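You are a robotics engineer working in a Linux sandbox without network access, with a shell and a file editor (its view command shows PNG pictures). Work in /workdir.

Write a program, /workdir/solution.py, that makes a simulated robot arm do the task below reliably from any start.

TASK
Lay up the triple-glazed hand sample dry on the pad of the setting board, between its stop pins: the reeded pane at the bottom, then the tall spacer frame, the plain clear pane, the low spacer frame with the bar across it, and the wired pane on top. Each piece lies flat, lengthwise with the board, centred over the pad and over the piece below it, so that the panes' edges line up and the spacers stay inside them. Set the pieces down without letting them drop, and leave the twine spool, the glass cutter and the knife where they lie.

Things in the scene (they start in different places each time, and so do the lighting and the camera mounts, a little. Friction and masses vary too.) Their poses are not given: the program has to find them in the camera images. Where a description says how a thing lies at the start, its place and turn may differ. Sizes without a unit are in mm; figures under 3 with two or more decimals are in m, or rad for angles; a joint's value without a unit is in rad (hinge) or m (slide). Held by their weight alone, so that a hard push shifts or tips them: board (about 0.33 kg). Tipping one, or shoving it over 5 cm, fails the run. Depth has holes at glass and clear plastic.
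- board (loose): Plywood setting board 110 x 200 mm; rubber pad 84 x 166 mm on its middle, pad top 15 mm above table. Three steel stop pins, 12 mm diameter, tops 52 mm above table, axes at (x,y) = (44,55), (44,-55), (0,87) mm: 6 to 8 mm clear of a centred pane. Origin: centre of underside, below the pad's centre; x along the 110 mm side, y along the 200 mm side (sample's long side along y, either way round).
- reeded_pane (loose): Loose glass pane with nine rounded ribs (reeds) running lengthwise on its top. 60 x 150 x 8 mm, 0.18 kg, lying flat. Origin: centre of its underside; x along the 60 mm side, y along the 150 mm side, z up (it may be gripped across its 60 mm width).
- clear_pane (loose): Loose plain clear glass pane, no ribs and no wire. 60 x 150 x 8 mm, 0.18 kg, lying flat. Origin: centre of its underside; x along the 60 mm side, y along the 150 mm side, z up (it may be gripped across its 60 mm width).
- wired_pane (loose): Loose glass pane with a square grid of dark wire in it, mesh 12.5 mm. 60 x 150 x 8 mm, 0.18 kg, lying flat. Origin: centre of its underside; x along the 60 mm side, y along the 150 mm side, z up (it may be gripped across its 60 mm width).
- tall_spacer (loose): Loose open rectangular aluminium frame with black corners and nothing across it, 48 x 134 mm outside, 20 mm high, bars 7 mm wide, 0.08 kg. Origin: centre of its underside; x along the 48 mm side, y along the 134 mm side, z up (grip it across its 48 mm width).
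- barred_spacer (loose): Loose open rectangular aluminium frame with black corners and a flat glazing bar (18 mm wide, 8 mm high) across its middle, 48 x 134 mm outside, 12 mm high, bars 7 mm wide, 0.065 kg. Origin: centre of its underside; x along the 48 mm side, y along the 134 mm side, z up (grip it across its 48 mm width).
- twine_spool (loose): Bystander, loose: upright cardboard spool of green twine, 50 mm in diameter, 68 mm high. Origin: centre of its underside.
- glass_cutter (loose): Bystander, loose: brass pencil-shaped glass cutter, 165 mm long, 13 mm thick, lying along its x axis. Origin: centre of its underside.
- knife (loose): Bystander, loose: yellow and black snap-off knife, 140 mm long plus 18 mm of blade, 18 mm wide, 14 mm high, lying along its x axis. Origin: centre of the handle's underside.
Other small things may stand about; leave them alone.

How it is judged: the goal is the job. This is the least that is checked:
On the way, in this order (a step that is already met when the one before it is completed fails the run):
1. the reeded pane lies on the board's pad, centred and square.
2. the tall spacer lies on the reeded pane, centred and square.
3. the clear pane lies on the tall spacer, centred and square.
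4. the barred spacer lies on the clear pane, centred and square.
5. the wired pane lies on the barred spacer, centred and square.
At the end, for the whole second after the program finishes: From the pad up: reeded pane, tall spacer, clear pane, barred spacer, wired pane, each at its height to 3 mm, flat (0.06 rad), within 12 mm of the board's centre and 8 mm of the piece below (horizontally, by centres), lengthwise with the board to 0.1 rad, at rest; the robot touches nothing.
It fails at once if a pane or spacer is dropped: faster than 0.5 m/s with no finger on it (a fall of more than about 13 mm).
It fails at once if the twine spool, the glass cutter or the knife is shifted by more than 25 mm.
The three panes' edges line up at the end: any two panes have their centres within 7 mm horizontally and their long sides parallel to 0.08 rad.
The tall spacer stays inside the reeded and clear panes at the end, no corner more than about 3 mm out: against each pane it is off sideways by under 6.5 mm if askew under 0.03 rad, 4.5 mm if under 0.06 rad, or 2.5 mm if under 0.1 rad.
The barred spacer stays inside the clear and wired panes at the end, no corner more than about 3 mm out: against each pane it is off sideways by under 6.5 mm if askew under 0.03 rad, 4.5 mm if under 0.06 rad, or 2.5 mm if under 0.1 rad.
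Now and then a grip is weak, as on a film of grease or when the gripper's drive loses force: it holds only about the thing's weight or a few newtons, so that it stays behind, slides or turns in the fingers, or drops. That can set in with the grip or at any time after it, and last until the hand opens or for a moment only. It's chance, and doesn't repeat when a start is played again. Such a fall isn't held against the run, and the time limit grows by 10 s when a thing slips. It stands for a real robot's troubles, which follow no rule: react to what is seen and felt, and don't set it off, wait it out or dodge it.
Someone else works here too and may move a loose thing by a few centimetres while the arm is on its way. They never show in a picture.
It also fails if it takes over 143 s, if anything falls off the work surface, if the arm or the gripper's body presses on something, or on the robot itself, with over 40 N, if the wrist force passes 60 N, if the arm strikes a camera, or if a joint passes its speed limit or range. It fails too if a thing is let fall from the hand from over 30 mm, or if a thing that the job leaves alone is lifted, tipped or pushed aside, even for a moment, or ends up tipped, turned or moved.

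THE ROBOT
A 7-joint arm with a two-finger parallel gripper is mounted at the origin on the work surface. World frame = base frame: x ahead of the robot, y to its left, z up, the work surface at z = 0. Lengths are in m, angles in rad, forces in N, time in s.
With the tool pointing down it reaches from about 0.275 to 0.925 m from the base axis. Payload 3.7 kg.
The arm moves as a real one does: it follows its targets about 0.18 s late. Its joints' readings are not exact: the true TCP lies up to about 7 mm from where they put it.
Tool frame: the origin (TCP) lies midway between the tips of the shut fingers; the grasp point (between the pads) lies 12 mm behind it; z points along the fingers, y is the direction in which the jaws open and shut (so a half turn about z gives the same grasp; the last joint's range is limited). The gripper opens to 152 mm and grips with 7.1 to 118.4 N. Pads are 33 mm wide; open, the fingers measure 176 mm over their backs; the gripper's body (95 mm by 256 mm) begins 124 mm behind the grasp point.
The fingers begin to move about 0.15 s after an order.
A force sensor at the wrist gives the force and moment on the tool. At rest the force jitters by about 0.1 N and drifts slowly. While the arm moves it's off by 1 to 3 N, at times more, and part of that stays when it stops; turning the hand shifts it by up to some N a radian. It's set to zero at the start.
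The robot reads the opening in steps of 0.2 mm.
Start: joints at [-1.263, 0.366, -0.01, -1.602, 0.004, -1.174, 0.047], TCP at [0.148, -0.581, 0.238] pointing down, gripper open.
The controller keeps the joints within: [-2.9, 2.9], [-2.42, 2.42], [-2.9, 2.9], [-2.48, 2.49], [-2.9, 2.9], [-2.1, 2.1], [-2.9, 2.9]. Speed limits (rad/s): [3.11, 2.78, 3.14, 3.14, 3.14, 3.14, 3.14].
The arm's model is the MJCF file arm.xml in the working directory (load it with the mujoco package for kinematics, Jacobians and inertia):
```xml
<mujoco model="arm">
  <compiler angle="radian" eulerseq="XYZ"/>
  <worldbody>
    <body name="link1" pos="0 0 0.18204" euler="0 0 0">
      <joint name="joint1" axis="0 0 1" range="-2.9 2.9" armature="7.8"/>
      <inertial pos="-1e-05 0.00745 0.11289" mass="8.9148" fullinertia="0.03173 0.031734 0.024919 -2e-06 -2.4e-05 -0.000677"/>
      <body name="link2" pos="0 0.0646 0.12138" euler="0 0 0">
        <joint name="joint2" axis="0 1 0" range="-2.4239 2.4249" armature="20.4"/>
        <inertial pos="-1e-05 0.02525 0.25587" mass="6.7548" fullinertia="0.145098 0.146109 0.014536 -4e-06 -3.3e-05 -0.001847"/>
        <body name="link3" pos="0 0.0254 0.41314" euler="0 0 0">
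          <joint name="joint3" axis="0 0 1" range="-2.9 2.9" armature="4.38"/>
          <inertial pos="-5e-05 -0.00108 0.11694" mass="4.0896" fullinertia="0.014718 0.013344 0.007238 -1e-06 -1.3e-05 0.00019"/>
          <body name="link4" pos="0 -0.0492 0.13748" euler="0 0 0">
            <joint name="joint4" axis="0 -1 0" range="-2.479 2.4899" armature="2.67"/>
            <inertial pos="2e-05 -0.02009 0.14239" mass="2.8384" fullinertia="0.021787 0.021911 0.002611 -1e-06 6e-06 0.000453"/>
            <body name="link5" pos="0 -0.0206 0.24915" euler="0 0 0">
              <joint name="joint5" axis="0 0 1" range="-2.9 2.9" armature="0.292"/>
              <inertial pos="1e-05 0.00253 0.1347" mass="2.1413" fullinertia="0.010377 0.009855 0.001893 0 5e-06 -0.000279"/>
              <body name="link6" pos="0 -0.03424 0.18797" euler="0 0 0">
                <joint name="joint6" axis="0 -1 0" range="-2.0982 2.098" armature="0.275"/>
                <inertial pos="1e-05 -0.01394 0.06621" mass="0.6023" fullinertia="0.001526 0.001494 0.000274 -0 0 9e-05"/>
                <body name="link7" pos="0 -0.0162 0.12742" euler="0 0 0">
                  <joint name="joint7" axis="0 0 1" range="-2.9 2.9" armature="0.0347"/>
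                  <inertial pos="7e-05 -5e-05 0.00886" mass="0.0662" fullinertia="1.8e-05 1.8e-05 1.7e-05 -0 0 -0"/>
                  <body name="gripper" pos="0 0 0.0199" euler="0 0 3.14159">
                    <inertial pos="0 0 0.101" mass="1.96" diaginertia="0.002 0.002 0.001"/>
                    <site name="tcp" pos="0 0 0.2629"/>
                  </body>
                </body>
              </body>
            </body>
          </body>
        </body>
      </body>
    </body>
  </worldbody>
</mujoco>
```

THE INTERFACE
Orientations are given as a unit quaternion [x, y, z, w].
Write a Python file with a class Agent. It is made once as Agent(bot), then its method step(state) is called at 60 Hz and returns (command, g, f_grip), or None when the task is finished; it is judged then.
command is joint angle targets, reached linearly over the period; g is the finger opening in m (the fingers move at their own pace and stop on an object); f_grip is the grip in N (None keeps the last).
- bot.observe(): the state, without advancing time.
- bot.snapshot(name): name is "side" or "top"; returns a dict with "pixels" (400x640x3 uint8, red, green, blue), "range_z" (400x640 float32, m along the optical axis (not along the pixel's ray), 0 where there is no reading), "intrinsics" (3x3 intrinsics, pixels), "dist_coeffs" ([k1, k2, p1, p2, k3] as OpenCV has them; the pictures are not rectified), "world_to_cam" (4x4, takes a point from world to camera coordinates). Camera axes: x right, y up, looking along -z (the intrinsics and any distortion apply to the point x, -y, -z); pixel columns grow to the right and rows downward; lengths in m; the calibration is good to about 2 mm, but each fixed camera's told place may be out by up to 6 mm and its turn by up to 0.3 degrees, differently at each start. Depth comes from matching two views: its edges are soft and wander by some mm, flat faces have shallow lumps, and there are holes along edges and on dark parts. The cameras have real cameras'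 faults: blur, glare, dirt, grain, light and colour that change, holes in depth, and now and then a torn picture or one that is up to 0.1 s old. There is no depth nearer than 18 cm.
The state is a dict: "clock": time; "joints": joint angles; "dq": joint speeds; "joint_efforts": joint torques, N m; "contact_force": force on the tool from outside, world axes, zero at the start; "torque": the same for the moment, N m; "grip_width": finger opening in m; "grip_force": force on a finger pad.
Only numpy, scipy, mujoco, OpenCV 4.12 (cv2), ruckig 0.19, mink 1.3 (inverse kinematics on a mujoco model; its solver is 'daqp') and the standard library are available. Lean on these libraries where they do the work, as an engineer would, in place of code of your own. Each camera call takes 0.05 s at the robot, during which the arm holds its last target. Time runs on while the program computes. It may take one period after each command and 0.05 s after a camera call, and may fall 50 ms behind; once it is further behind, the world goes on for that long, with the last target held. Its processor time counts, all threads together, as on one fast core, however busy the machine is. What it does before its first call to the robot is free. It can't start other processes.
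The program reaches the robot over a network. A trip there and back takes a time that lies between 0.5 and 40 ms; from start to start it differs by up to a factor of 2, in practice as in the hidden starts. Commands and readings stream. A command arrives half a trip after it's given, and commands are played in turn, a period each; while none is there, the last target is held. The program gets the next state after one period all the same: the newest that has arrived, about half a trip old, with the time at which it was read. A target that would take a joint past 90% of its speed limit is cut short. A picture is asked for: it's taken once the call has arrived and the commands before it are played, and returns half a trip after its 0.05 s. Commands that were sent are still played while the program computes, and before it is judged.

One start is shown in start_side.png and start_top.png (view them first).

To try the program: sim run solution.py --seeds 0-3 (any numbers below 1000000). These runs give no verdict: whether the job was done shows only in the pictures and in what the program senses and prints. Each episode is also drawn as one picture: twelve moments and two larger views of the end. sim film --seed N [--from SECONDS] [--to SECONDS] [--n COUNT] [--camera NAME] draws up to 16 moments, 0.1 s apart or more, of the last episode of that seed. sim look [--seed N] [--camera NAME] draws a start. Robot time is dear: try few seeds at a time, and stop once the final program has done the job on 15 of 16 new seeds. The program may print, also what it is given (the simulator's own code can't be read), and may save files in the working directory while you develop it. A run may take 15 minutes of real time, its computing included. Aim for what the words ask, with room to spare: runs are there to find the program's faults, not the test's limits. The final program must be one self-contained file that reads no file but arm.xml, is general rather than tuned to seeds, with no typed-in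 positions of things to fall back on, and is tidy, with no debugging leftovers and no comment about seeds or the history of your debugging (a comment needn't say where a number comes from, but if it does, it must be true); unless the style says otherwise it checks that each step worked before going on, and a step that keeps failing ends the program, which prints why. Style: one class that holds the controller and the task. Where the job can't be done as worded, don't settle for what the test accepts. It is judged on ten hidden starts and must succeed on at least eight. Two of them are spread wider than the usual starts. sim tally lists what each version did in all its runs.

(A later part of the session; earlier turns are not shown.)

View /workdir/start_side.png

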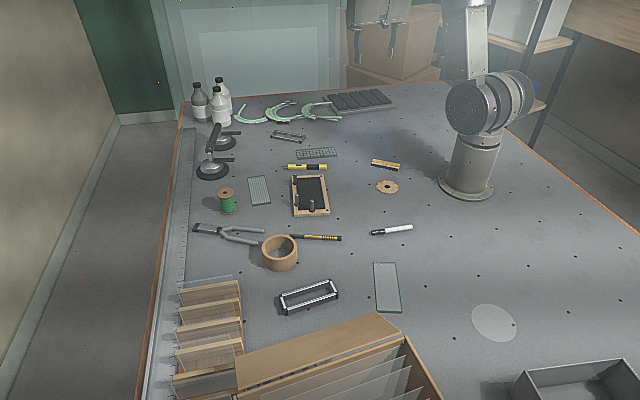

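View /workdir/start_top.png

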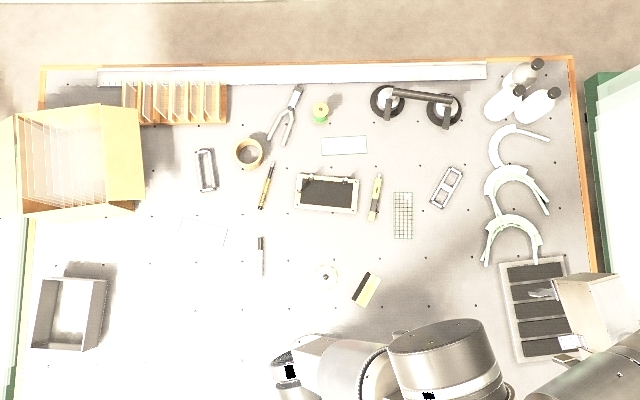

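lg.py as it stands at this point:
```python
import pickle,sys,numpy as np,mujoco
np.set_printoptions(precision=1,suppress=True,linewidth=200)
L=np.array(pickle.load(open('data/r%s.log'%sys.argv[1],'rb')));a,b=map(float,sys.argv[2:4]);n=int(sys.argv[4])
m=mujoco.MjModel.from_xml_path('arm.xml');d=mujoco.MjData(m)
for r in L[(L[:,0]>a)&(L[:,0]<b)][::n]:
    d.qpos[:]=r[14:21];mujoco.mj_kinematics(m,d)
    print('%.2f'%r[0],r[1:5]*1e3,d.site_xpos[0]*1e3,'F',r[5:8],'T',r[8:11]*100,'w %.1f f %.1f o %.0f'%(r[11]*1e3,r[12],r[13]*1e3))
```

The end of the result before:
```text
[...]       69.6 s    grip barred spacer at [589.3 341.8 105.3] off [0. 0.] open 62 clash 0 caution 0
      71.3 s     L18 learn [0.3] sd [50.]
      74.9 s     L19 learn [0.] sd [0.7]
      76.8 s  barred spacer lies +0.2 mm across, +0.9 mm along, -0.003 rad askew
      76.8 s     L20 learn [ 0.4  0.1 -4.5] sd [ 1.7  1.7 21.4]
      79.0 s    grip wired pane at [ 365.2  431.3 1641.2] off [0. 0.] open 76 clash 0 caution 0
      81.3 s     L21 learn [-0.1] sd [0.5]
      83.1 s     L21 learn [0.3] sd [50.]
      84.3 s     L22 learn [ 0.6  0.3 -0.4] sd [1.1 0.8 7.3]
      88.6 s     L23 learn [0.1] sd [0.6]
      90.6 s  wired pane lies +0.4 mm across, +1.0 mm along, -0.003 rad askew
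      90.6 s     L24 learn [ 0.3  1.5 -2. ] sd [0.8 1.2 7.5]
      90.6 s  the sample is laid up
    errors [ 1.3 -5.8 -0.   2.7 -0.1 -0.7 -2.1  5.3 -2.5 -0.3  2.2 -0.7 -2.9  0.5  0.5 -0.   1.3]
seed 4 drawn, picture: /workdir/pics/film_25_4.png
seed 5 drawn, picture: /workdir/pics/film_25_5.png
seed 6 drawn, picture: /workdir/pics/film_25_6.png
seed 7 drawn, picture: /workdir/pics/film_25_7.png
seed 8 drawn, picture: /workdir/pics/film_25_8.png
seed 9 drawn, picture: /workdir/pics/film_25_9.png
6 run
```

```bash
cd /workdir; python lg.py 6 23.5 27 6 | tail -12;  sim film --seed 5 --from 25.4 --to 26.9 --n 8; python - <<'E'
import pickle,numpy as np
np.set_printoptions(precision=1,suppress=True,linewidth=200)
for r in (8,9,7):
    L=np.array(pickle.load(open('data/r%d.log'%r,'rb')));F=np.linalg.norm(L[:,5:8],axis=1)
    i=np.nonzero(F>12)[0];g=np.split(i,np.nonzero(np.diff(i)>20)[0]+1)
    print(r,[(round(L[x[0],0],1),round(F[x].max())) for x in g])
E
python lg.py 9 63.5 66.3 6; python rep.py 7:20:barred 9:17:barred 8:26:wired 8:29:wired
```

View /workdir/pics/c.png

```text
23.51 [419.2 -98.   85.  -87.7] [416.9 -95.7  81.1] F [ 0.2 -0.6 -1.9] T [-4.5 -0.7  3.1] w 59.8 f 22.0 o 45
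23.61 [419.2 -98.   85.  -87.7] [416.9 -95.7  81.1] F [-0.1 -1.  -2.4] T [-4.1 -1.2  2.8] w 59.8 f 22.0 o 45
23.71 [419.2 -98.   85.  -87.7] [416.9 -95.7  81.1] F [ 0.1 -0.7 -2.1] T [-4.4 -0.4  3. ] w 59.8 f 22.0 o 45
picture: /workdir/pics/part_0_5.png
8 [(np.float64(12.3), 16), (np.float64(22.0), 12), (np.float64(33.1), 31), (np.float64(72.2), 18), (np.float64(106.9), 13)]
9 [(np.float64(41.6), 14), (np.float64(65.5), 15), (np.float64(74.9), 18)]
7 [(np.float64(7.7), 14), (np.float64(40.0), 18), (np.float64(67.7), 13), (np.float64(73.4), 27), (np.float64(82.7), 21), (np.float64(101.0), 15)]
63.72 [582.6 340.8  86.  111.9] [575.6 338.   80.4] F [-0.6 -0.1 -0.3] T [ 1.4 -1.8 -1.4] w 47.8 f 22.0 o 33
63.82 [582.6 340.8  82.4 111.9] [575.7 338.3  81. ] F [-1.  -0.5 -0.4] T [ 1.4 -0.3 -0.9] w 47.8 f 22.0 o 33
63.92 [582.6 340.8  74.5 111.9] [576.  338.5  81. ] F [-0.3  0.1 -0.5] T [ 3.2 -4.1 -0.6] w 47.8 f 22.0 o 33
64.02 [582.6 340.8  66.5 111.9] [576.6 338.9  78.5] F [-0.9  0.4 -0.4] T [ 2.3 -1.8 -1.1] w 47.8 f 22.0 o 33
64.12 [582.6 340.8  58.5 111.9] [576.1 338.6  71.2] F [-0.7 -0.1 -1. ] T [ 0.1 -0.6 -1.4] w 47.8 f 22.0 o 33
64.22 [582.6 340.8  53.4 111.9] [575.4 338.2  62.2] F [-1.1  0.5 -0.9] T [ 0.8 -0.5 -1.6] w 47.8 f 22.0 o 33
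64.32 [582.6 340.8  53.2 111.9] [575.  337.9  53.8] F [-1.5  0.8 -1.5] T [ 1.6 -1.6 -1.8] w 47.8 f 22.0 o 33
64.42 [582.6 340.8  53.2 111.9] [574.9 337.2  48.8] F [-0.3 -0.5 -1.5] T [-4.1 -3.1 -1.4] w 47.8 f 22.0 o 33
64.52 [582.6 340.8  53.2 111.9] [575.2 337.4  47.5] F [-0.7 -0.  -1.3] T [ 0.9 -0.8 -1.2] w 47.8 f 22.0 o 33
64.62 [582.6 340.8  53.1 111.9] [575.6 337.6  47.5] F [-0.4  0.2 -0.6] T [ 2.2 -0.8 -0.7] w 47.8 f 22.0 o 33
64.72 [582.6 340.8  52.7 111.9] [575.6 337.6  47.5] F [-0.7 -0.2 -0.6] T [ 1.3 -0.  -0.6] w 47.8 f 22.0 o 33
64.82 [582.6 340.8  52.3 111.9] [575.7 337.7  47.4] F [-0.5 -0.1 -0.5] T [ 0.3 -0.7 -0.7] w 47.8 f 22.0 o 33
64.92 [582.6 340.8  51.9 111.9] [575.7 337.7  47.3] F [-0.4  0.  -0.4] T [ 1.3 -0.1 -0.5] w 47.8 f 22.0 o 33
65.02 [582.6 340.8  51.5 111.9] [575.8 337.7  47.2] F [-0.5 -0.2 -0.6] T [ 1.  -0.1 -0.4] w 47.8 f 22.0 o 33
65.12 [582.6 340.8  51.1 111.9] [575.9 337.8  47.1] F [-0.5 -0.  -0.8] T [ 0.7 -0.2 -0.3] w 47.8 f 22.0 o 33
65.22 [582.6 340.8  50.7 111.9] [576.  337.9  47. ] F [-0.5 -0.1 -0.8] T [ 0.9 -0.3 -0.9] w 47.8 f 22.0 o 33
65.32 [582.6 340.8  50.3 111.9] [576.  337.9  46.8] F [-0.1  0.1 -0.5] T [ 2.1 -0.7 -0.7] w 47.8 f 22.0 o 33
65.42 [582.6 340.8  49.9 111.9] [575.8 337.7  45.7] F [-0.2 -0.2 -0.8] T [ 1.2 -0.1 -0.6] w 47.8 f 22.0 o 33
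65.52 [582.6 340.8  50.8 111.9] [575.8 337.7  45.5] F [-2.6 -0.1 14.2] T [-3.6 44.7  0.4] w 47.8 f 27.8 o 68
65.62 [582.6 340.8  50.8 111.9] [575.8 337.7  45.5] F [-2.7 -0.1 13.9] T [-2.6 43.9 -0.3] w 47.8 f 27.8 o 68
65.72 [582.6 340.8  50.9 111.9] [575.7 337.7  45.4] F [-1.8 -0.3  2.6] T [-1.3  8.5 -1. ] w 60.0 f 1.6 o 68
65.82 [582.6 340.8  55.5 111.9] [575.6 337.7  45.3] F [-2.9 -0.7  1.7] T [-8.9 50.4 -1.7] w 66.9 f 1.2 o 68
65.92 [582.6 340.8  67.7 111.9] [575.5 337.6  45.4] F [-0.6  1.3  1.8] T [33.  -7.1  2.5] w 67.6 f 1.1 o 68
66.02 [582.6 340.8  80.5 111.9] [572.9 335.9  47.3] F [-1.8  0.4 -3.4] T [-0.6  5.5 -2.2] w 67.9 f 0.0 o 68
66.12 [582.6 340.8  85.8 111.9] [573.  335.9  57.6] F [-2.   0.7 -1.6] T [-1.  -0.2 -1.6] w 67.9 f 0.0 o 68
66.22 [582.5 340.8  86.  112. ] [575.4 337.5  71.1] F [-1.4  1.1  1.4] T [ 3.2 -2.4 -1.1] w 67.9 f 0.0 o 68
7:20:barred barred spacer [-0.9 -1.1  0.8] [0.4 0.6 9.2] [array([-0.8, -1.1,  1.7]), array([-1.2, -0.4, -4.1])] [0.56, 0.61]
9:17:barred barred spacer [ 1.4 -0.   2.1] [0.3 0.6 7.6] [array([ 6.1, -0.4, -6.9]), array([1.3, 0.1, 1.9])] [0.43, 0.82]
8:26:wired wired pane [ 0.1 -0.2 64.1] [0.5 0.6 8.1] [array([ 0.6, -0.3, 73.8]), array([-0.6,  0.6, 29.8])] [0.92, 0.91]
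8:29:wired wired pane [ -0.6   1.8 -41.8] [0.6 0.6 9.8] [array([-4.3,  1.7, -5.3]), array([ -0.1,   1.3, -30. ])] [0.94, 0.91]
```

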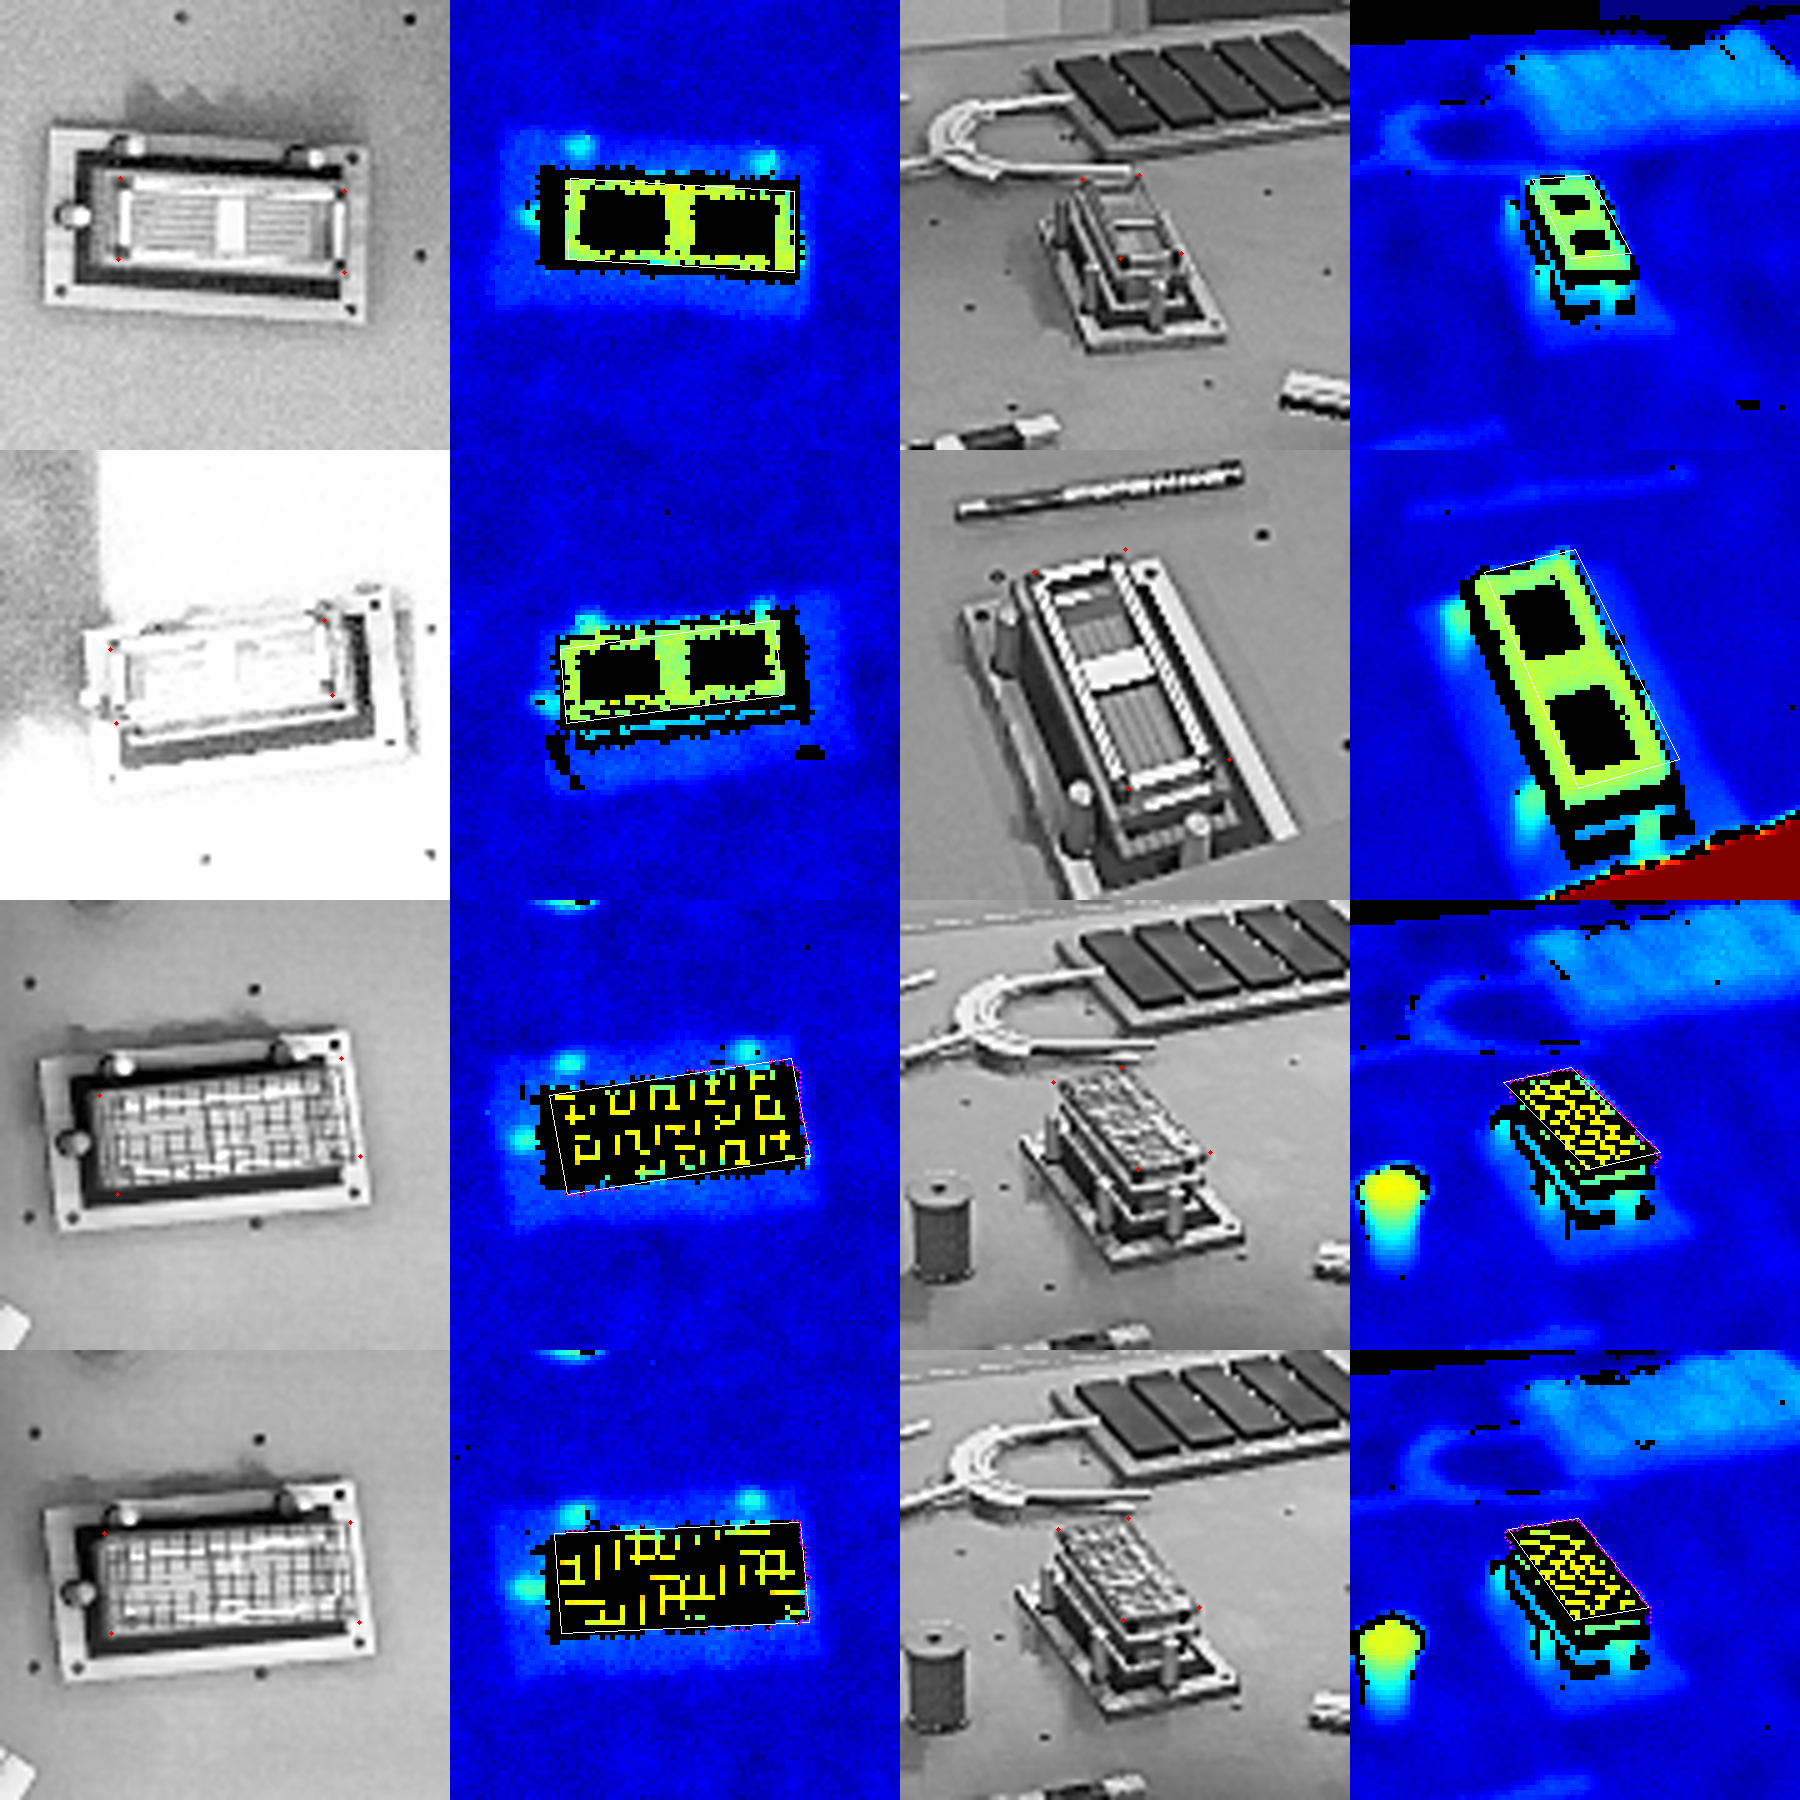

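View /workdir/pics/part_0_5.png

```bash
cd /workdir; cat > lg.py <<'E'
import pickle,sys,numpy as np
np.set_printoptions(precision=1,suppress=True,linewidth=220)
L=np.array(pickle.load(open('data/r%s.log'%sys.argv[1],'rb')));a,b=map(float,sys.argv[2:4]);n=int(sys.argv[4]);J=[0,1,3,5]
FR=np.array([17.0, 36.5, 9.8, 12.1, 4.1, 2.45, 0.78])
import mujoco;m=mujoco.MjModel.from_xml_path('arm.xml');d=mujoco.MjData(m)
for r in L[(L[:,0]>a)&(L[:,0]<b)][::n]:
    d.qpos[:]=r[14:21];mujoco.mj_forward(m,d)
    print('%.2f'%r[0],'cmd z %.1f'%(r[3]*1e3),'z %.2f'%(r[-2]*1e3),'dxy',(r[-4:-2]-r[1:3])*1e3,'F',r[5:8],'w %.1f f %.0f'%(r[11]*1e3,r[12]),'e',(r[28:35]-r[14:21])[J]*1e3,'k',r[35:42][J]*1e3,'lean',((r[21:28]-d.qfrc_bias)/FR)[J])
E
python lg.py 8 30.9 33.8 4
```

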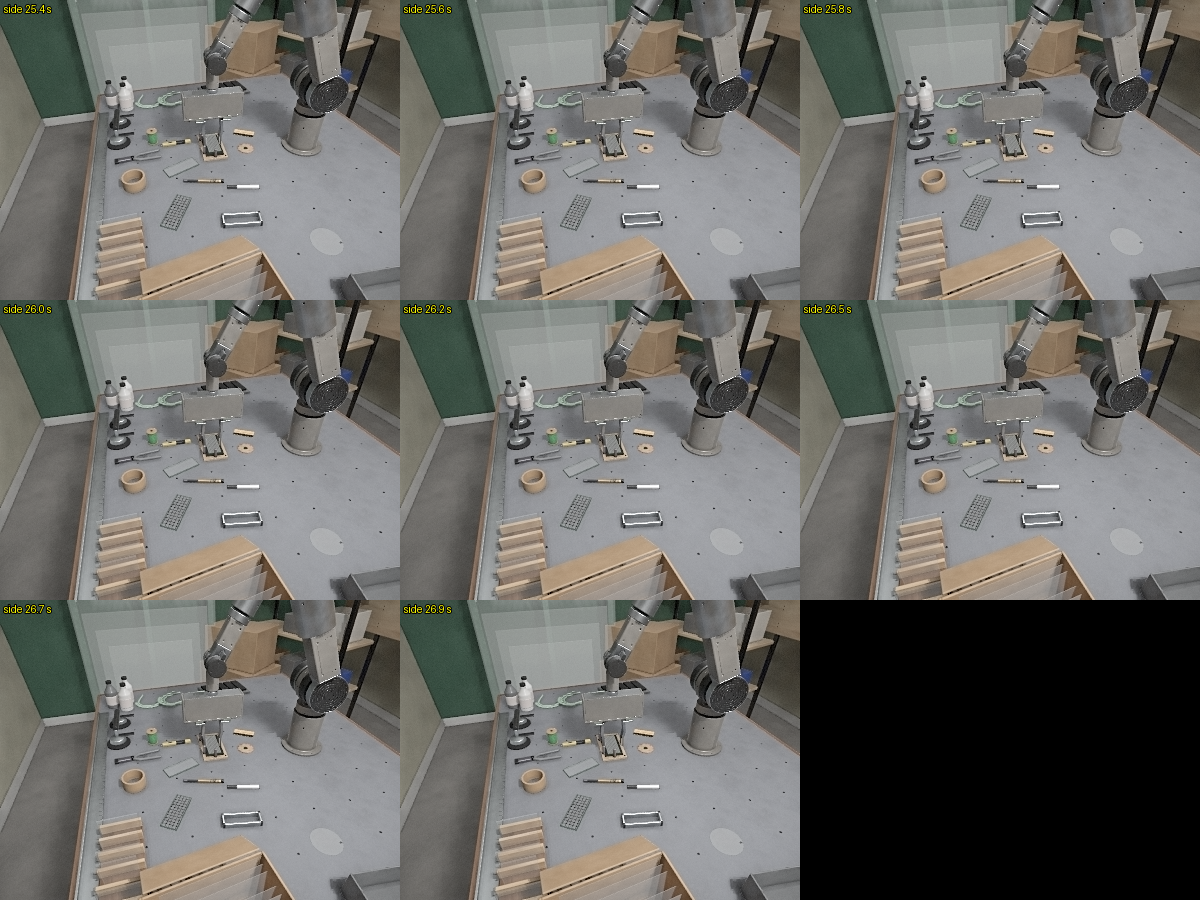

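```text
30.91 cmd z 94.2 z 94.09 dxy [0.9 0.6] F [ 0.   0.3 -0.9] w 47.8 f 22 e [-2.4 -1.  -1.4  1.1] k [-0. -0. -0.  0.] lean [-1.  -1.1 -1.   1. ]
30.98 cmd z 94.2 z 93.96 dxy [0.6 0.4] F [ 0.   0.2 -0.9] w 47.8 f 22 e [-1.8 -1.  -0.9  0.8] k [-0. -0. -0.  0.] lean [-1.  -1.1 -1.   1. ]
31.51 cmd z 94.1 z 94.57 dxy [-0.  -0.3] F [ 0.2  0.2 -0.9] w 47.8 f 22 e [ 0.1  0.9 -0.1  0.3] k [-0.   2.2 -0.   0. ] lean [-1. -1. -1.  1.]
31.57 cmd z 91.8 z 94.57 dxy [-0.  -0.3] F [ 0.1  0.1 -0.9] w 47.8 f 22 e [ 0.1  4.2 -2.2  5.7] k [-0.  10.6 -0.   0. ] lean [-1. -1. -1.  1.]
31.64 cmd z 86.7 z 94.54 dxy [ 0.  -0.3] F [ 0.2  0.4 -0.7] w 47.8 f 22 e [ 0.1 11.7 -6.7 17.6] k [-0.   7.8 -0.   0. ] lean [-1.   0.3 -1.1  1.1]
31.71 cmd z 81.3 z 94.27 dxy [ 0.3 -0.6] F [0.  0.4 0.6] w 47.8 f 22 e [  0.1  19.6 -10.6  27.8] k [-0.   5.8 -0.   0. ] lean [-1.   1.4 -1.1  1.1]
31.77 cmd z 76.0 z 92.24 dxy [ 0.7 -0.8] F [ 0.3 -0.1  0.5] w 47.8 f 22 e [  0.1  24.9 -13.   34.1] k [-0.   4.3 -0.   0. ] lean [-1.   1.5 -1.2  1.1]
31.84 cmd z 70.7 z 88.05 dxy [ 0.6 -0.7] F [ 0.4  1.  -0.3] w 47.8 f 22 e [  0.1  26.8 -13.9  37.4] k [-0.   3.1 -0.   0. ] lean [-1.   1.3 -1.1  1.1]
31.91 cmd z 65.3 z 82.64 dxy [ 0.2 -0.4] F [ 0.3 -0.1 -0.9] w 47.8 f 22 e [  0.1  26.7 -14.   39.2] k [-0.   2.3 -0.   0. ] lean [-1.   1.1 -1.1  1.1]
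31.98 cmd z 60.0 z 76.89 dxy [-0.2 -0.2] F [ 0.1  1.3 -1.2] w 47.8 f 22 e [  0.1  26.1 -13.7  40. ] k [-0.   1.7 -0.   0. ] lean [-1.   1.  -1.   1.1]
32.04 cmd z 54.7 z 71.24 dxy [-0.4  0. ] F [ 0.3  0.1 -0.7] w 47.8 f 22 e [  0.1  25.8 -13.4  40.4] k [-0.   1.3 -0.   0. ] lean [-1.   1.  -1.   1.1]
32.11 cmd z 49.3 z 65.77 dxy [-0.5  0.1] F [-0.4 -0.2 -2. ] w 47.8 f 22 e [  0.1  25.8 -13.1  40.5] k [-0.   0.9 -0.   0. ] lean [-1.   1.  -1.   1.1]
32.17 cmd z 44.0 z 60.47 dxy [-0.4  0.1] F [-0.1  0.1 -0.8] w 47.8 f 22 e [  0.1  26.1 -12.8  40.5] k [-0.   0.7 -0.   0. ] lean [-1.   1.  -1.   1.1]
32.24 cmd z 38.7 z 55.25 dxy [-0.4  0. ] F [ 0.9 -0.4 -0.3] w 47.8 f 22 e [  0.1  26.6 -12.4  40.4] k [-0.   0.5 -0.   0. ] lean [-1.   1.1 -1.   1.1]
32.31 cmd z 34.8 z 50.05 dxy [-0.3 -0. ] F [ 0.6 -1.1 -0.8] w 47.8 f 22 e [  0.1  24.8 -11.1  37. ] k [-0.   0.4 -0.   0. ] lean [-1.   1.1 -1.   1.1]
32.38 cmd z 34.2 z 44.85 dxy [-0.3 -0.1] F [ 0.3 -0.   0.1] w 47.8 f 22 e [ 0.1 17.4 -7.7 26.1] k [-0.   0.3 -0.   0. ] lean [-1.   1.  -1.   1.1]
32.44 cmd z 34.2 z 40.03 dxy [-0.4  0. ] F [ 0.1 -0.4 -1.4] w 47.8 f 22 e [ 0.1  9.5 -4.4 15.1] k [-0.   0.2 -0.   0. ] lean [-1.   0.7 -1.   1. ]
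32.51 cmd z 34.2 z 36.55 dxy [-0.7  0.2] F [-0.6  0.5 -2.1] w 47.8 f 22 e [ 0.1  3.7 -2.1  7.9] k [-0.   0.2 -0.   0. ] lean [-1.   0.6 -0.9  1. ]
32.58 cmd z 34.2 z 34.83 dxy [-0.7  0.3] F [-0.1  0.6 -1.7] w 47.8 f 22 e [ 0.1  0.8 -0.9  4. ] k [-0.   0.1 -0.   0. ] lean [-0.9  0.7 -1.   1. ]
32.64 cmd z 34.2 z 34.39 dxy [-0.4  0. ] F [-0.6  0.7  1.6] w 47.8 f 22 e [ 0.1  0.1 -0.5  1.9] k [-0.   0.1 -0.   0. ] lean [-0.9  0.9 -1.   1. ]
32.71 cmd z 34.2 z 34.37 dxy [-0.1 -0.2] F [-0.2  0.2  1.8] w 47.8 f 22 e [ 0.1  0.1 -0.5  0.8] k [-0.   0.1 -0.   0. ] lean [-0.9  0.9 -1.   1. ]
32.77 cmd z 33.9 z 34.35 dxy [ 0.  -0.3] F [-0.3  0.1  1.4] w 47.8 f 22 e [ 0.1  0.6 -0.6  1. ] k [-0.  0. -0.  0.] lean [-0.9  0.9 -1.   1. ]
32.84 cmd z 33.6 z 34.32 dxy [ 0.  -0.3] F [-0.3  0.2  1.6] w 47.8 f 22 e [ 0.1  1.  -0.6  1.4] k [-0.  0. -0.  0.] lean [-0.9  0.9 -1.   1. ]
32.91 cmd z 33.4 z 34.28 dxy [ 0.  -0.3] F [-0.5  0.2  1.9] w 47.8 f 22 e [ 0.1  1.5 -0.6  1.7] k [-0.  0. -0.  0.] lean [-0.9  1.  -1.1  1. ]
32.98 cmd z 33.1 z 34.24 dxy [ 0.1 -0.3] F [-0.5  0.3  2.3] w 47.8 f 22 e [ 0.1  1.9 -0.7  1.9] k [-0.  0. -0.  0.] lean [-0.9  1.1 -1.1  1. ]
33.04 cmd z 32.8 z 34.20 dxy [ 0.1 -0.4] F [-0.4  0.4  2.6] w 47.8 f 22 e [ 0.1  2.4 -0.7  2. ] k [-0.  0. -0.  0.] lean [-0.9  1.2 -1.1  1. ]
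33.11 cmd z 32.6 z 34.15 dxy [ 0.2 -0.4] F [-0.4  0.5  3. ] w 47.8 f 22 e [ 0.1  2.8 -0.7  2. ] k [-0.  0. -0.  0.] lean [-0.9  1.3 -1.1  1. ]
33.17 cmd z 34.0 z 33.99 dxy [ 0.2 -0.5] F [-1.3  3.5 28.6] w 47.8 f 22 e [ 0.1 -0.1  0.2 -1.6] k [ -0.  -11.2   8.6  -9.5] lean [-0.9  1.2 -1.1  1.2]
33.24 cmd z 34.0 z 33.96 dxy [ 0.2 -0.5] F [-1.   3.4 30.8] w 47.8 f 22 e [ 0.1 -0.1  0.1 -1.6] k [-0.  -8.2  6.3 -7. ] lean [-0.9  0.2 -0.4  0.5]
33.31 cmd z 34.0 z 33.95 dxy [ 0.2 -0.5] F [-1.1  3.1 30.4] w 47.8 f 22 e [ 0.1 -0.1  0.2 -1.6] k [-0.  -6.1  4.7 -5.2] lean [-0.9 -0.4  0.  -0.3]
33.38 cmd z 34.0 z 33.86 dxy [ 0.3 -0.5] F [ 1.6 -1.5  2.3] w 54.1 f 0 e [ 0.1 -0.3  0.2 -1.9] k [-0.  -4.5  3.5 -3.8] lean [-0.9 -0.3  0.1 -0.6]
33.44 cmd z 34.8 z 33.83 dxy [ 0.2 -0.4] F [ 1.2 -1.   0.6] w 63.9 f 0 e [ 0.1 -1.5  0.8 -3.5] k [-0.  -3.3  2.6 -2.8] lean [-0.9 -0.3  0.2 -0.9]
33.51 cmd z 38.7 z 33.79 dxy [ 0.1 -0.3] F [ 0.1  0.6 -0.1] w 66.9 f 0 e [  0.1  -8.1   3.5 -12.6] k [-0.  -2.5  1.9 -2.1] lean [-0.9 -0.4  0.3 -1.2]
33.58 cmd z 46.2 z 33.79 dxy [-0.4  0.1] F [ 0.3  0.5 -0.1] w 67.6 f 0 e [  0.1 -20.4   8.7 -28.4] k [-0.  -1.8  1.4 -1.5] lean [-0.9 -0.9  0.5 -1.1]
33.64 cmd z 57.2 z 34.18 dxy [-1.8  1.1] F [ 0.7 -0.2 -0.9] w 67.9 f 0 e [  0.1 -37.3  16.8 -49.4] k [-0.  -1.3  1.  -1.1] lean [-0.9 -1.7  1.1 -1.2]
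33.71 cmd z 70.2 z 37.09 dxy [-3.5  2.4] F [-1.2  0.2 -1.9] w 67.9 f 0 e [  0.1 -52.6  26.1 -69.7] k [-0.  -1.   0.8 -0.8] lean [-0.9 -2.   1.4 -1.1]
33.77 cmd z 81.5 z 44.10 dxy [-3.4  2.3] F [-0.9  0.  -1.8] w 67.9 f 0 e [  0.1 -58.3  30.2 -79.4] k [ 0.  -0.7  0.6 -0.6] lean [-0.9 -1.9  1.4 -1.2]
```

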